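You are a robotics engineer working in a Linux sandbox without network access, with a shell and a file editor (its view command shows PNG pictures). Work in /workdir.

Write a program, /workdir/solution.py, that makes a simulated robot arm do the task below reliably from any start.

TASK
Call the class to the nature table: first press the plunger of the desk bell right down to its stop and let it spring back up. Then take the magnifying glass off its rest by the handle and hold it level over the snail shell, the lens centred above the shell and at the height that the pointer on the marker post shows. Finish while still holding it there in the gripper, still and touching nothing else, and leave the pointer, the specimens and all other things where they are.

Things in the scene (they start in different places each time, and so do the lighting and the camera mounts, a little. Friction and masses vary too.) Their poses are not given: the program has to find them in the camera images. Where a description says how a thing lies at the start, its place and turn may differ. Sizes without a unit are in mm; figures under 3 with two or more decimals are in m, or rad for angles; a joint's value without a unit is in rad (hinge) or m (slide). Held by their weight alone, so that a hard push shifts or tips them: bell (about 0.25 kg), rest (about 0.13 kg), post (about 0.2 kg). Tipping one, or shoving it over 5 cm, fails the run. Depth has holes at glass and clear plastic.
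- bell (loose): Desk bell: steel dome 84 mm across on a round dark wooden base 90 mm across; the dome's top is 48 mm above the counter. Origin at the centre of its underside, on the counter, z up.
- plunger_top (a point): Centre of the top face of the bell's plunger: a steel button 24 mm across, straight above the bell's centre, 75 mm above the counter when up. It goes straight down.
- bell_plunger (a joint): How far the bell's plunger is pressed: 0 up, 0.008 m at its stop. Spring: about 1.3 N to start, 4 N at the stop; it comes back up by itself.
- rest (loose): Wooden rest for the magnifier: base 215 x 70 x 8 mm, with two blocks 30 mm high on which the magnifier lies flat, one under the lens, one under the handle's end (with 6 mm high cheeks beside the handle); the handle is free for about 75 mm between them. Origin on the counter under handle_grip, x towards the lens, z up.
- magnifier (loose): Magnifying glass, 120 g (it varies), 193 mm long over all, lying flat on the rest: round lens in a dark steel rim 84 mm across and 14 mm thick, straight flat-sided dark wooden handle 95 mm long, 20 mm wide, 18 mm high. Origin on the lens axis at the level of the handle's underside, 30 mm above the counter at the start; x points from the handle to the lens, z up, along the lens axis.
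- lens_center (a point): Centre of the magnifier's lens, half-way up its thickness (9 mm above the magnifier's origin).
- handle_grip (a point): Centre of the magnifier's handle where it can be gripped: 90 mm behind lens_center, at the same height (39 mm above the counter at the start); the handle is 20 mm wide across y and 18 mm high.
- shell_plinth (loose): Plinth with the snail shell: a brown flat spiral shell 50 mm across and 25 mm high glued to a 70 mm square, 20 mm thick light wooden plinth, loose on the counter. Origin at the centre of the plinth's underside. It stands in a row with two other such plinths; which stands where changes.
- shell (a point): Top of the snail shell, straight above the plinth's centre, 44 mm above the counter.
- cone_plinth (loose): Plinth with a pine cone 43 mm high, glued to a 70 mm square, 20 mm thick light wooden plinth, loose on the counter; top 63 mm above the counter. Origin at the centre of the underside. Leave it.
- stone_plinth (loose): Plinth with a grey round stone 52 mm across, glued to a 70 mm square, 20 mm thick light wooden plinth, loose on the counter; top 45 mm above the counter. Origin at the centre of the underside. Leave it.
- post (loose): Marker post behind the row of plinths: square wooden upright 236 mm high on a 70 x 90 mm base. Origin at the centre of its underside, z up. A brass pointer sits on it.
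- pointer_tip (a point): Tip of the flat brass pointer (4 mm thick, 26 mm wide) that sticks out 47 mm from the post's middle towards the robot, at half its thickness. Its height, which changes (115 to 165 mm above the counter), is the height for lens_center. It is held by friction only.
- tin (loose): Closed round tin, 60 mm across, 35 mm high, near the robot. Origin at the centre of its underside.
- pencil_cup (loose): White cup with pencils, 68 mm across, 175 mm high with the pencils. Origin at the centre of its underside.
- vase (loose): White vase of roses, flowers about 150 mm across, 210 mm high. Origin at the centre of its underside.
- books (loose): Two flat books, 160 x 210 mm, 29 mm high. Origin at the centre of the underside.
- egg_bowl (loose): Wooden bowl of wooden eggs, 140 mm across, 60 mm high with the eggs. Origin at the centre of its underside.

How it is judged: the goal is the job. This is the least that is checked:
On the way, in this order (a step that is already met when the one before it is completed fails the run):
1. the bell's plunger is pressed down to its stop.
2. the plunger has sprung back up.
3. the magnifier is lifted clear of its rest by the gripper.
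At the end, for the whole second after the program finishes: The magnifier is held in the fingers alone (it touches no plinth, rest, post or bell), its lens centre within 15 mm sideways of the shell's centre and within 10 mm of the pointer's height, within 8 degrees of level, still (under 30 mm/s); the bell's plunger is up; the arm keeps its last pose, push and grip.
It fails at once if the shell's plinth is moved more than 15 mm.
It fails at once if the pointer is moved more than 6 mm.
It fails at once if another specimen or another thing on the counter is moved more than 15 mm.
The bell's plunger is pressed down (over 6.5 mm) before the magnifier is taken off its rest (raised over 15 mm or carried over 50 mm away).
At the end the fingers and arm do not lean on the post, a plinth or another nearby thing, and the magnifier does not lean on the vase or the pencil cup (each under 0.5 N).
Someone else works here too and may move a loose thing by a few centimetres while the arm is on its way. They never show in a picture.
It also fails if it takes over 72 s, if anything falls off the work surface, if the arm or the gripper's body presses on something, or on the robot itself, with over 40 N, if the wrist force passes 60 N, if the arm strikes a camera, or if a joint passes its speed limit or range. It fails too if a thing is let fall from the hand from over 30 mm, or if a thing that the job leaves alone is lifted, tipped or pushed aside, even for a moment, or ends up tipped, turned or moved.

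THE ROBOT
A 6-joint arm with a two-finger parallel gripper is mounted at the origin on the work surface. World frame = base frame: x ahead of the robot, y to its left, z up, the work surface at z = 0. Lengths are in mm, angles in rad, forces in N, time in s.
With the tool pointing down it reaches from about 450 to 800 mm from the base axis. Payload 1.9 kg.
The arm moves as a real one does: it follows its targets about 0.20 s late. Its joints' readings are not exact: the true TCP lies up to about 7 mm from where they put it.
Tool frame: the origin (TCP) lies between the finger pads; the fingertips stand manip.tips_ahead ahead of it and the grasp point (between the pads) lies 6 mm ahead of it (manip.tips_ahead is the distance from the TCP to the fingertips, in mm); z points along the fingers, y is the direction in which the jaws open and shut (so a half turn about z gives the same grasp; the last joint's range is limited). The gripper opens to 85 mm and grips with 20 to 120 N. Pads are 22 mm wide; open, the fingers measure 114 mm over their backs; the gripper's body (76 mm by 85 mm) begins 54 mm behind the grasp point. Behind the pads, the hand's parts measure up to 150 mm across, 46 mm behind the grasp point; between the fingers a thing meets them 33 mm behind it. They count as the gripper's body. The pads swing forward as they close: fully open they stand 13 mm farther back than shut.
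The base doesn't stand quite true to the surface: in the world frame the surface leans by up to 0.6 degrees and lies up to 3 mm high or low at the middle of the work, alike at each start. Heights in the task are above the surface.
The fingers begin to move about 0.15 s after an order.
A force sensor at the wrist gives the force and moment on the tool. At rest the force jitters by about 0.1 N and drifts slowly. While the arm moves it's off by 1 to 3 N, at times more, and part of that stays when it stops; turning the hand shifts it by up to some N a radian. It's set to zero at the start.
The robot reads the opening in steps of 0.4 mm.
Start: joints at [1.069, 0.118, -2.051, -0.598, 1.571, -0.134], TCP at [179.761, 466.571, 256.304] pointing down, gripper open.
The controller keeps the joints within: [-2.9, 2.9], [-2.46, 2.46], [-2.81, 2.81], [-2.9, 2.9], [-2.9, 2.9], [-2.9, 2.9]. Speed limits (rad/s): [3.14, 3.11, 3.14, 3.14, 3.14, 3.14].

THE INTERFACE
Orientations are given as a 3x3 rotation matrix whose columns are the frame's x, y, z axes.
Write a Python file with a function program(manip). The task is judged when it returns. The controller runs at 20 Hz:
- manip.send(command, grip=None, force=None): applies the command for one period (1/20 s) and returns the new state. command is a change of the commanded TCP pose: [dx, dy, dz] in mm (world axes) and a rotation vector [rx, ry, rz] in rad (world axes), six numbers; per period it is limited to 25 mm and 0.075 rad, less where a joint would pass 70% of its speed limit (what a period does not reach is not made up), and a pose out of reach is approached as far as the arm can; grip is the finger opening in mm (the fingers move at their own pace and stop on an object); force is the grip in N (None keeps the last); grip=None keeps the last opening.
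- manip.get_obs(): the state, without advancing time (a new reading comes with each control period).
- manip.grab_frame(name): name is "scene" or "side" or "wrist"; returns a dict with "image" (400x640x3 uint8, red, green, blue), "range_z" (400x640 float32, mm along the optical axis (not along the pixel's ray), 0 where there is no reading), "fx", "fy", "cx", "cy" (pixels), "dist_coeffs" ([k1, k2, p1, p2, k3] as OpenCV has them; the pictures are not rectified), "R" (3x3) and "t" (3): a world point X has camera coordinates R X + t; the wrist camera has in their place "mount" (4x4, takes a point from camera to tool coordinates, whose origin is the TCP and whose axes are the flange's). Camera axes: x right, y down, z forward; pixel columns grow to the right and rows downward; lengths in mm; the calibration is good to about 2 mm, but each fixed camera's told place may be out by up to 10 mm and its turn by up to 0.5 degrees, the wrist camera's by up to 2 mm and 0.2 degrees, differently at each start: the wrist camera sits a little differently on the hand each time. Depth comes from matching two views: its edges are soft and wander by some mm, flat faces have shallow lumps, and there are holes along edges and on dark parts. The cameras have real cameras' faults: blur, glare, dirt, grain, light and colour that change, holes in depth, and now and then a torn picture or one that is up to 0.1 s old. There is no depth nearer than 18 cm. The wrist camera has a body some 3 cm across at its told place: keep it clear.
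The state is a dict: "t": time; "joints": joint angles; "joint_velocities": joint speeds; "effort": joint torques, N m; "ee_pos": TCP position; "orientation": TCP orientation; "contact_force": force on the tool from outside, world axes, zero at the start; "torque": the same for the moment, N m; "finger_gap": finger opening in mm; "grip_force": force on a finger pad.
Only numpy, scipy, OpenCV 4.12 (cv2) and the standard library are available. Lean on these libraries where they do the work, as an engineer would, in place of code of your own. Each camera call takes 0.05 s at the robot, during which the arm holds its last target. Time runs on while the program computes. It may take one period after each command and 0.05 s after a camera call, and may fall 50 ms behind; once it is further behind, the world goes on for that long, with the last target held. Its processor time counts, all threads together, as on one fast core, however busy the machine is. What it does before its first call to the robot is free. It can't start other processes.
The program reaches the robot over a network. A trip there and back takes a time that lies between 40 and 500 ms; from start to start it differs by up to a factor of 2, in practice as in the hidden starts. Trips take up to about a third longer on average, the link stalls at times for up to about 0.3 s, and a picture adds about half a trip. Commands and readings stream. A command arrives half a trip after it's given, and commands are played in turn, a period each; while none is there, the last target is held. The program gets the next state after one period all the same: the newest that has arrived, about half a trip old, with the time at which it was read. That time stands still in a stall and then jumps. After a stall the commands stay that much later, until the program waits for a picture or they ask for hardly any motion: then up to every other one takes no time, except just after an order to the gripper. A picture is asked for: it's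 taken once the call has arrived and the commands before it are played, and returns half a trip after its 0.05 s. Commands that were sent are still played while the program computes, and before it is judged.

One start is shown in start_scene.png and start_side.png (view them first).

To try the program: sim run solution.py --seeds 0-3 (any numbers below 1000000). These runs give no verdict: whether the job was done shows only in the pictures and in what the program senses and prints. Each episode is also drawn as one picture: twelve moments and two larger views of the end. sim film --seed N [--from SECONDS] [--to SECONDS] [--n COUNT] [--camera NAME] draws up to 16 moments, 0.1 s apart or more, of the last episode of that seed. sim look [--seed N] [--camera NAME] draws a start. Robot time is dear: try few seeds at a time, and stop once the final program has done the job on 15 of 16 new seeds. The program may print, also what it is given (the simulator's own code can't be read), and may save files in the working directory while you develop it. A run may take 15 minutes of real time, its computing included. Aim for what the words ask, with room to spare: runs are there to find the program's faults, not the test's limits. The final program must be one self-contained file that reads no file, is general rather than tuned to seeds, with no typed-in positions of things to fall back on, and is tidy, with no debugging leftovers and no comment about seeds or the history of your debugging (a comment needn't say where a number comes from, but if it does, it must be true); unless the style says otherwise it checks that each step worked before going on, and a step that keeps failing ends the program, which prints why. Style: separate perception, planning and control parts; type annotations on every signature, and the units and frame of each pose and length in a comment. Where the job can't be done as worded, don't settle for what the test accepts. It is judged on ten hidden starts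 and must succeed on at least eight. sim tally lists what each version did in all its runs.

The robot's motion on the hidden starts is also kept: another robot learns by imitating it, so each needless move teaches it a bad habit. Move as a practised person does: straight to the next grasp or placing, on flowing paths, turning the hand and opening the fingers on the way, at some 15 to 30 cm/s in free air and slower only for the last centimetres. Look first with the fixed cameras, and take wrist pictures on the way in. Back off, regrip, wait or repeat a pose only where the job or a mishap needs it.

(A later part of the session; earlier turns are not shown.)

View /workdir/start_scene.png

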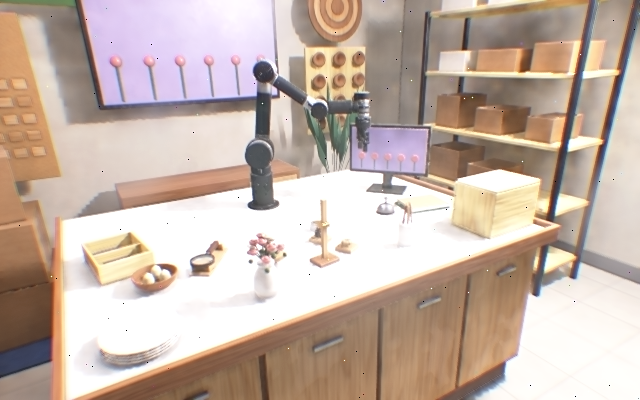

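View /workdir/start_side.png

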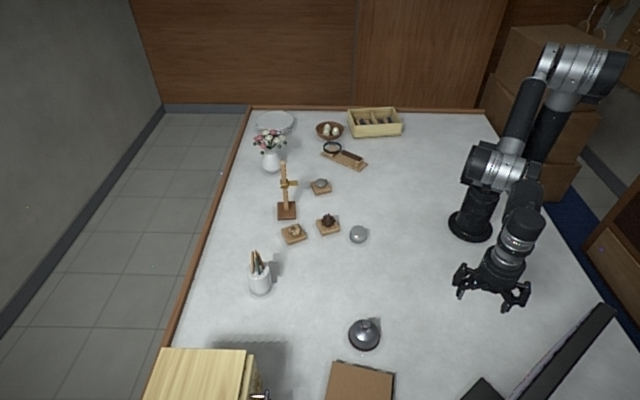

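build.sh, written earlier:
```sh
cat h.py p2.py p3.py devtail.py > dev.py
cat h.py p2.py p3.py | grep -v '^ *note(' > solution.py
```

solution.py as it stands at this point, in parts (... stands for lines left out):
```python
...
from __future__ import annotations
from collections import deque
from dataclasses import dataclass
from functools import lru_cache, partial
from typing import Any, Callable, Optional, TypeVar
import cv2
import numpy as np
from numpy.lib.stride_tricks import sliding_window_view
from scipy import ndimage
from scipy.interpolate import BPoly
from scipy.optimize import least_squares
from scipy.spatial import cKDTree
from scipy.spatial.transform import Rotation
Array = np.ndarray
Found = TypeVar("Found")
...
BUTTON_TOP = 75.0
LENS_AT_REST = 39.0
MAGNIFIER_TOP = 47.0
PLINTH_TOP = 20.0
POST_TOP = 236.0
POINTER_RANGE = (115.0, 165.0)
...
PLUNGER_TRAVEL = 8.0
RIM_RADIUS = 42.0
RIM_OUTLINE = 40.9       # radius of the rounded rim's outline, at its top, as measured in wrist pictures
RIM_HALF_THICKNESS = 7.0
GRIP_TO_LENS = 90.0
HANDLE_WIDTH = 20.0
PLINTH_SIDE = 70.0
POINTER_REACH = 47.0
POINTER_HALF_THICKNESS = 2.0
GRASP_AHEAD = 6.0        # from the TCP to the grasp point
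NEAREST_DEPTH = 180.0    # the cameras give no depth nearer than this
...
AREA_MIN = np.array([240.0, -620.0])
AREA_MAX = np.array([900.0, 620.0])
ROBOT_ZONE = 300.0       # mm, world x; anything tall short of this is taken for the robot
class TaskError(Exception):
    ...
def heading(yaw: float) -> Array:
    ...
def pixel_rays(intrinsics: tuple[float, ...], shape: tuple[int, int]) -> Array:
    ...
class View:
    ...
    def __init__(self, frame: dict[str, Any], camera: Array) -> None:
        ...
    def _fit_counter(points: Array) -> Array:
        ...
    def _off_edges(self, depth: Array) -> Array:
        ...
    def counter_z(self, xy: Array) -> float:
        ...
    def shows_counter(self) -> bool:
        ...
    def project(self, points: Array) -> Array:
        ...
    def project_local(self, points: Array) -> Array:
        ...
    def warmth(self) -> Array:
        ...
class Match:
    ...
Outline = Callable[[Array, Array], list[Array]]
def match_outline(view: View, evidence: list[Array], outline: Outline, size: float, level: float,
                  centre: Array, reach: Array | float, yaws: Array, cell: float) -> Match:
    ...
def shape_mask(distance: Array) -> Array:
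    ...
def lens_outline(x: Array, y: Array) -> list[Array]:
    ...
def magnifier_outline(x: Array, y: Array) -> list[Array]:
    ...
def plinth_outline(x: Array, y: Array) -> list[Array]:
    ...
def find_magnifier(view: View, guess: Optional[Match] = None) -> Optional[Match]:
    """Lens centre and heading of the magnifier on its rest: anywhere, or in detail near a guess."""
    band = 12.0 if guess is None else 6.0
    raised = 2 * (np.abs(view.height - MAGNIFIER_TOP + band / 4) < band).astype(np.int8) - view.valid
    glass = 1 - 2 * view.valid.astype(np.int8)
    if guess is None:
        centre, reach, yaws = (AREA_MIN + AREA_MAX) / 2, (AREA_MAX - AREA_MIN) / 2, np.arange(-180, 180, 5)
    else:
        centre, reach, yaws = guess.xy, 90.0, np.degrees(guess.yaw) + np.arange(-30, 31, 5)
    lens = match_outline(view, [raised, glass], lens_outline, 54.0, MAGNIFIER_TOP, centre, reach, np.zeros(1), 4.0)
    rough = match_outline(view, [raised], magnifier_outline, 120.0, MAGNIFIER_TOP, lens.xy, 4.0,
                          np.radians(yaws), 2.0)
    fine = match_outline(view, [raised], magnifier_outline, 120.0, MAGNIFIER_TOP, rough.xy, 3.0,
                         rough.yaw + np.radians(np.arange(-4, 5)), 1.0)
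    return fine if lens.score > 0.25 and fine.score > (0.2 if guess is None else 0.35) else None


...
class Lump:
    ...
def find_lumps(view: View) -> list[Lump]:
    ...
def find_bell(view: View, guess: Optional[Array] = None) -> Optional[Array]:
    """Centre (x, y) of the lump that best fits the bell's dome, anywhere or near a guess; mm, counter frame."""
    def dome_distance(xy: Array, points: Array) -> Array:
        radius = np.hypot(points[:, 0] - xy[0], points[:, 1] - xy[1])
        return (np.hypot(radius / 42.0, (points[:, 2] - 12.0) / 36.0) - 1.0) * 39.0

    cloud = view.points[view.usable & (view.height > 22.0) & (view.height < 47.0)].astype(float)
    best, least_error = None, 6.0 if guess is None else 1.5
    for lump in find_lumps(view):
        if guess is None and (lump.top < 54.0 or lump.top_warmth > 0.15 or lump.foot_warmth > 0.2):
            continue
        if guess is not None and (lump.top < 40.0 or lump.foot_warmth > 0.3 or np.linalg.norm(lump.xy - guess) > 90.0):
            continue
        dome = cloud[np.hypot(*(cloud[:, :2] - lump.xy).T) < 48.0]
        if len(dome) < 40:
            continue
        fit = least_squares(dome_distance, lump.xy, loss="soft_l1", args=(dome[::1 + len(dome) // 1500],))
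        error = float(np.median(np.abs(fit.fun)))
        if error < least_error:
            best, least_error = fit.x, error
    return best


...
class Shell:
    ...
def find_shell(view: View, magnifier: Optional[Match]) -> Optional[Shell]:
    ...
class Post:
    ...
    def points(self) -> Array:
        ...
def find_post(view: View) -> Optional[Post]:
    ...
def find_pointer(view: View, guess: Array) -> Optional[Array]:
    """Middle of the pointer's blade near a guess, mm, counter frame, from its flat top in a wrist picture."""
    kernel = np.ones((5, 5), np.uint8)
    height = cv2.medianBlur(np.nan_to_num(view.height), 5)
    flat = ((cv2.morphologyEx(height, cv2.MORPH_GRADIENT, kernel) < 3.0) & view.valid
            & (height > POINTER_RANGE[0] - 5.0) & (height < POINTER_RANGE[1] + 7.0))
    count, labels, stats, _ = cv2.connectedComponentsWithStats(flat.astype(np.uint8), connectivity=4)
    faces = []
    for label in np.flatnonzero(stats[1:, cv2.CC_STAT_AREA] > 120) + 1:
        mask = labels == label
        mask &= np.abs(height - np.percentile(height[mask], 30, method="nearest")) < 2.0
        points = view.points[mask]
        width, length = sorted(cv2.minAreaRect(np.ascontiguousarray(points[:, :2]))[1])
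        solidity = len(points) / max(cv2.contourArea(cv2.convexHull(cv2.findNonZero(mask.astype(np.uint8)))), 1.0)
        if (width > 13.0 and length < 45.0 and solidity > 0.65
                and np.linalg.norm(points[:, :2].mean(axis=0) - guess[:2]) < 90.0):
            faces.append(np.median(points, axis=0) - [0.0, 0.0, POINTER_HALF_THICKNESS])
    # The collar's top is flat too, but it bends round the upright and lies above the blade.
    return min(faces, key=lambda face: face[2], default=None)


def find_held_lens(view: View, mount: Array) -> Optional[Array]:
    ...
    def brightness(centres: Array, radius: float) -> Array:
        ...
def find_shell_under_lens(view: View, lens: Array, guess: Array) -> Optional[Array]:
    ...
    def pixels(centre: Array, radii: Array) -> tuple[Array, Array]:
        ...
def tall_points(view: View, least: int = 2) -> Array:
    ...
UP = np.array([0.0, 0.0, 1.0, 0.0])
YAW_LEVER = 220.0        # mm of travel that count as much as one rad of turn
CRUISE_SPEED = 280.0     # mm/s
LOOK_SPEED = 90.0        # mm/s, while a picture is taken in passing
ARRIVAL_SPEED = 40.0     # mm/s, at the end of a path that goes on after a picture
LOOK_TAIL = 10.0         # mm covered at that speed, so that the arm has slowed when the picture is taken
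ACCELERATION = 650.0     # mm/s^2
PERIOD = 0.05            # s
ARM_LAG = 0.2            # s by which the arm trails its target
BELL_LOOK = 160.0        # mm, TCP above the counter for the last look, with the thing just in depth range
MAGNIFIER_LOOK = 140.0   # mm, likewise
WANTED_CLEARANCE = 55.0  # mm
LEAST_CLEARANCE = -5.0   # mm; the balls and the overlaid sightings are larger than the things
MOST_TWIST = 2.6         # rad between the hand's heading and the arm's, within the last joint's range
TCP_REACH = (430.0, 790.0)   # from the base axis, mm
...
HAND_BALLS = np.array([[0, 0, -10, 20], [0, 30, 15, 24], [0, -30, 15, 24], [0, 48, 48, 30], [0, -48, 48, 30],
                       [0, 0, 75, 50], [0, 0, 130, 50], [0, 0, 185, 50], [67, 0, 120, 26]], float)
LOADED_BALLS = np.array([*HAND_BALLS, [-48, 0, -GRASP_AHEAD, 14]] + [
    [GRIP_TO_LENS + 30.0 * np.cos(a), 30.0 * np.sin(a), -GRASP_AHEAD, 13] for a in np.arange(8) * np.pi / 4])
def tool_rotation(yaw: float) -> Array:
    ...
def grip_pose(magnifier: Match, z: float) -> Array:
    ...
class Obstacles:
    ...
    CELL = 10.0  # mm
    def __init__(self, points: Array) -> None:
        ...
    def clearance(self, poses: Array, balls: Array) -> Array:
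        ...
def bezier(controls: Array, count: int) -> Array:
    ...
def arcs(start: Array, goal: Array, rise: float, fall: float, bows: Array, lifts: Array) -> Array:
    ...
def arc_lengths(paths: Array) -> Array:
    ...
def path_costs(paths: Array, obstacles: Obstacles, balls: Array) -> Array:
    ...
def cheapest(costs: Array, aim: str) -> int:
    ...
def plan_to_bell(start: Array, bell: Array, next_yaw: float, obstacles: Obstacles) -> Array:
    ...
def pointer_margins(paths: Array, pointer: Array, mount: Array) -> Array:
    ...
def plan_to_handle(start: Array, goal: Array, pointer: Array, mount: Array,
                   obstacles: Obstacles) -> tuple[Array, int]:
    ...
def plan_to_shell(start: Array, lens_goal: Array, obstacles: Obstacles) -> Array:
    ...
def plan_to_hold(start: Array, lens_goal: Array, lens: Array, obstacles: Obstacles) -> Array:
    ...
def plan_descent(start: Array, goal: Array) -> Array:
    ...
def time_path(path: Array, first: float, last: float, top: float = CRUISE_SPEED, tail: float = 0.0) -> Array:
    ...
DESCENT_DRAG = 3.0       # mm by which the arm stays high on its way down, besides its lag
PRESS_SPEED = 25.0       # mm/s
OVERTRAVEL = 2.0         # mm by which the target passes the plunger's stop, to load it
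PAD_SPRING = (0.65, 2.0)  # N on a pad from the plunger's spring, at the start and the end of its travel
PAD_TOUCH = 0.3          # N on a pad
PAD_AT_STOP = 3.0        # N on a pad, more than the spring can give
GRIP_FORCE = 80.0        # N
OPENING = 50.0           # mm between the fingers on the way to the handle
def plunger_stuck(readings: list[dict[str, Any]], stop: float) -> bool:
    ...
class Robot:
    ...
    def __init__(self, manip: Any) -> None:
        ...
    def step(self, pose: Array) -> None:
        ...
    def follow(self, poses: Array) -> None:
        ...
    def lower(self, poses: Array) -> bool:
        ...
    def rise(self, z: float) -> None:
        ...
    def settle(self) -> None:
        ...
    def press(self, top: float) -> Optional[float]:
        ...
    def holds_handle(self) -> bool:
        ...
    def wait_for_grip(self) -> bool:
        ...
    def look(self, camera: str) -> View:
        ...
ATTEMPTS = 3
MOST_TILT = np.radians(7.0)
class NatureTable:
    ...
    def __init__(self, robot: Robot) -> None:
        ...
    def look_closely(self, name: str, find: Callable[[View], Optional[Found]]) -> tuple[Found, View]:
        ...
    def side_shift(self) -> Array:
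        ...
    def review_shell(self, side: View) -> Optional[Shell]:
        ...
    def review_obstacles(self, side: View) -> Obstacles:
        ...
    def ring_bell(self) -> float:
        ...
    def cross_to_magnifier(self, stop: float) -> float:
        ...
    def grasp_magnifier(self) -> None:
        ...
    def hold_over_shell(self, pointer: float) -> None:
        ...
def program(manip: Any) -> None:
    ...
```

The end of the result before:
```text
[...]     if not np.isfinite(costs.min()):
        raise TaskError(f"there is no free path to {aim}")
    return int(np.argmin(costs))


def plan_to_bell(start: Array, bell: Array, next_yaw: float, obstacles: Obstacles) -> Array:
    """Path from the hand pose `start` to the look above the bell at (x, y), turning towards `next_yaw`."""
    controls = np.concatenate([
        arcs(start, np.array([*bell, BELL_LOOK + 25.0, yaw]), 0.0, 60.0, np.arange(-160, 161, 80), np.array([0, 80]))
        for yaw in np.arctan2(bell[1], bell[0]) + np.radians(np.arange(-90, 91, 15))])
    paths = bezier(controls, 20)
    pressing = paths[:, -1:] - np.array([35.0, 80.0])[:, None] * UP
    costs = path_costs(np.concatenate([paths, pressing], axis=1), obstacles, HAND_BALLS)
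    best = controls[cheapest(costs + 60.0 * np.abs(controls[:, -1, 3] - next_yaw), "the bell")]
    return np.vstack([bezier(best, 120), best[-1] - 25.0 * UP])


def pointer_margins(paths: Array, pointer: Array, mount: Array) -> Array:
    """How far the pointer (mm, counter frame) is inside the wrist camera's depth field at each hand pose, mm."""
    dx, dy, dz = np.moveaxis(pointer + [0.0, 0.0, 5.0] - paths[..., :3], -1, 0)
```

```bash
cd /workdir; sed -i 's/lens.score > 0.25/lens.score > 0.3/; s/width > 13.0/width > 16.0/; s/lump.top < 54.0/lump.top < 52.0/; s/count, labels, stats, _ = /_, labels, stats, _ = /' p2.py; sh build.sh; grep -c note solution.py; sim run solution.py --seeds 200-207
```

```text
0
seed 200: ran (15.28 s, 0.34 s of it while the program computed)
  peaks (forces smoothed over 0.04 s; joint_speed as a share of its limit): {'wrist_N': 12.95, 'joint_speed': 0.25}
  printed:
    Done: the lens is 1.2 mm beside the shell's centre and +0.7 mm from the pointer's height of 149 mm.
seed 201: ran (16.27 s, 0.28 s of it while the program computed)
  peaks (forces smoothed over 0.04 s; joint_speed as a share of its limit): {'wrist_N': 12.76, 'joint_speed': 0.3}
  printed:
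    Done: the lens is 1.7 mm beside the shell's centre and +1.8 mm from the pointer's height of 145 mm.
seed 202: ran (15.43 s, 0.4 s of it while the program computed)
  peaks (forces smoothed over 0.04 s; joint_speed as a share of its limit): {'wrist_N': 11.35, 'joint_speed': 0.29}
  printed:
    Done: the lens is 1.1 mm beside the shell's centre and +1.5 mm from the pointer's height of 162 mm.
seed 203: ran (14.59 s, 0.22 s of it while the program computed)
  peaks (forces smoothed over 0.04 s; joint_speed as a share of its limit): {'wrist_N': 15.79, 'joint_speed': 0.36}; upsets: ['bell was moved 23 mm at 3.4 s']
  printed:
    Done: the lens is 2.3 mm beside the shell's centre and +0.5 mm from the pointer's height of 155 mm.
seed 204: ran (16.38 s, 0.33 s of it while the program computed)
  peaks (forces smoothed over 0.04 s; joint_speed as a share of its limit): {'wrist_N': 10.23, 'joint_speed': 0.22}
  printed:
    Done: the lens is 2.3 mm beside the shell's centre and +0.5 mm from the pointer's height of 130 mm.
seed 205: ran (14.36 s, 0.32 s of it while the program computed)
  peaks (forces smoothed over 0.04 s; joint_speed as a share of its limit): {'wrist_N': 10.67, 'joint_speed': 0.26}; upsets: ['bell was moved 21 mm at 4.8 s']
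  printed:
    Stopped: there is no free path to the shell.
seed 206: ran (17.11 s, 0.23 s of it while the program computed)
  peaks (forces smoothed over 0.04 s; joint_speed as a share of its limit): {'wrist_N': 9.29, 'joint_speed': 0.23}; upsets: ['bell was moved 22 mm at 4.5 s']
  printed:
    Done: the lens is 1.3 mm beside the shell's centre and -0.7 mm from the pointer's height of 149 mm.
seed 207: ran (15.5 s, 0.2 s of it while the program computed)
  peaks (forces smoothed over 0.04 s; joint_speed as a share of its limit): {'wrist_N': 14.37, 'joint_speed': 0.3}; upsets: ['bell was moved 16 mm at 3.1 s']
  printed:
    Done: the lens is 0.9 mm beside the shell's centre and +3.9 mm from the pointer's height of 145 mm.
seed 200 drawn, picture: /workdir/pics/film_51_200.png
seed 201 drawn, picture: /workdir/pics/film_51_201.png
seed 202 drawn, picture: /workdir/pics/film_51_202.png
seed 203 drawn, picture: /workdir/pics/film_51_203.png
seed 204 drawn, picture: /workdir/pics/film_51_204.png
seed 205 drawn, picture: /workdir/pics/film_51_205.png
seed 206 drawn, picture: /workdir/pics/film_51_206.png
seed 207 drawn, picture: /workdir/pics/film_51_207.png
8 run
```

View /workdir/pics/film_51_205.png

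```bash
cd /workdir; sim run dev.py --seeds 205 | cut -c1-330
```

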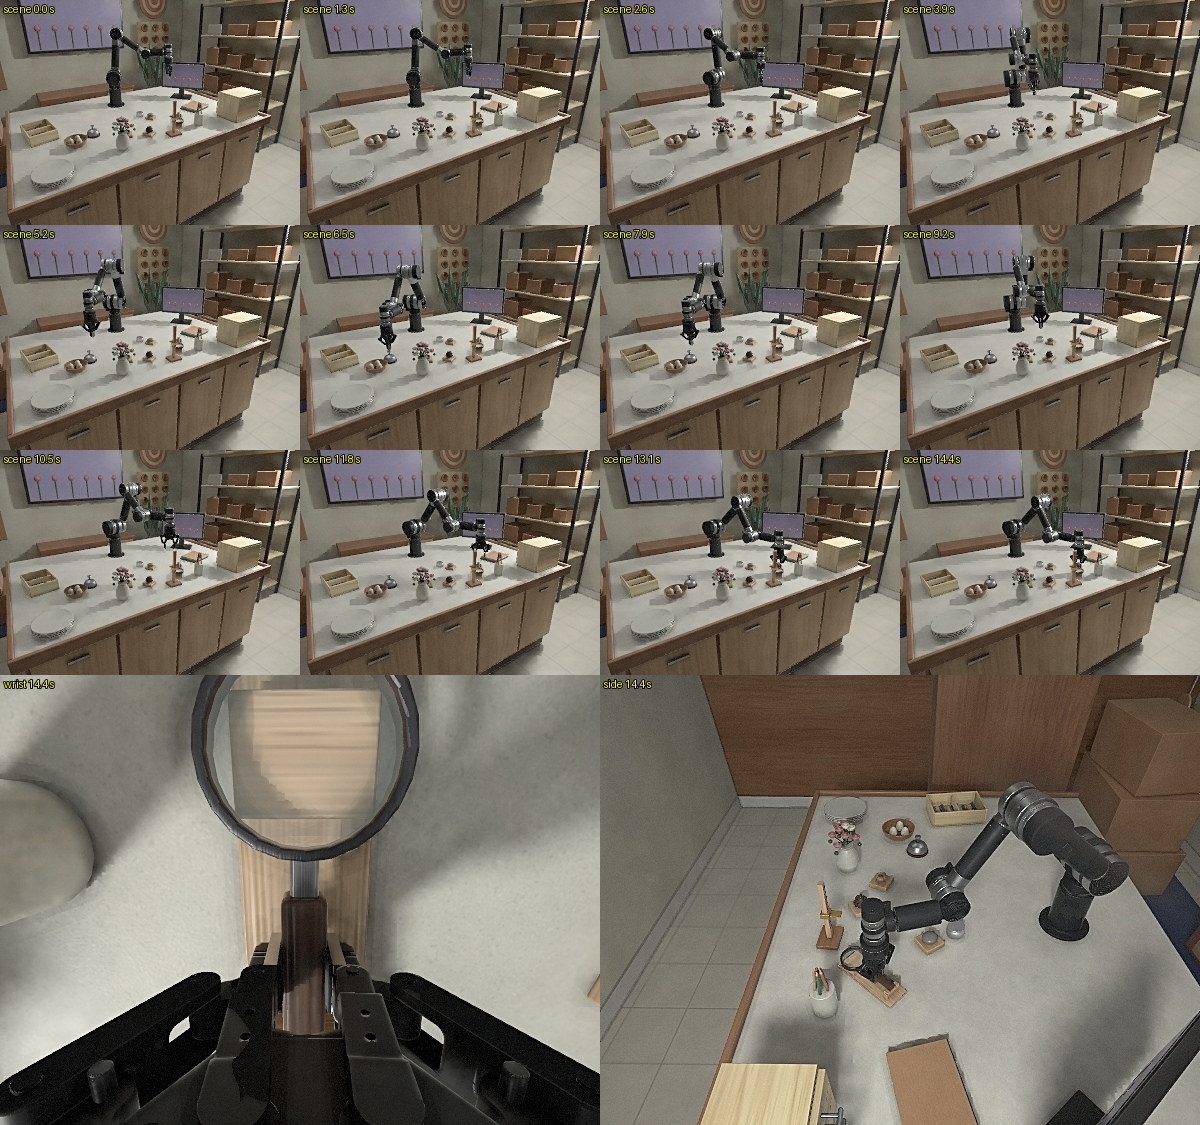

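```text
seed 205: ran (14.9 s, 0.27 s of it while the program computed)
  peaks (forces smoothed over 0.04 s; joint_speed as a share of its limit): {'wrist_N': 10.72, 'joint_speed': 0.26}; upsets: ['bell was moved 21 mm at 4.8 s']
  printed:
    Stopped: there is no free path to the shell.
    log 54631
    0 bell [483.43, -375.81] 2.28
    0 mag 0.62 [673.0, 195.0] -0.73 0.63
    0 post 20
    0 survey [483.43, -375.81] [673.0, 195.0] Post(xy=array([765.6,  85. ]), pointer=array([732.7,  85.1, 115. ]), pointer_seen=True) Shell(xy=array([458.3,  78.7]), doubt=10.568521340545114)
    5.07 bell [475.66, -397.89] 0.45
    5.07 counter [-0.11, -2.9] 1.77 0.77
    7.1 press [475.66, -397.89] 101.88 93.22
    9.19 ptr [752.8200073242188, 76.11000061035156, 125.4000015258789] 0.75 10.15 31.99 480 0.73
    9.19 ptr [734.510009765625, 80.18000030517578, 118.44000244140625] 0.699999988079071 24.43 32.27 1501 0.97
    9.19 counter [-2.69, -8.04] 0.32 0.84
    9.19 pointer [734.82, 80.15, 116.44]
    9.19 release [1.07]
    11.03 mag 0.51 [671.0, 181.0] -0.73 0.64
    11.03 counter [-2.87, -12.26] -0.51 0.85
    12.39 review Shell(xy=array([458.3,  78.7]), doubt=10.568521340545114) None Shell(xy=array([746.1, 562.2]), doubt=7.6913676945988625) [[-7.77, -22.08], [2.12, -4.98], [-2.0, -14.0]]
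seed 205 drawn, picture: /workdir/pics/film_52_205.png
1 run
```

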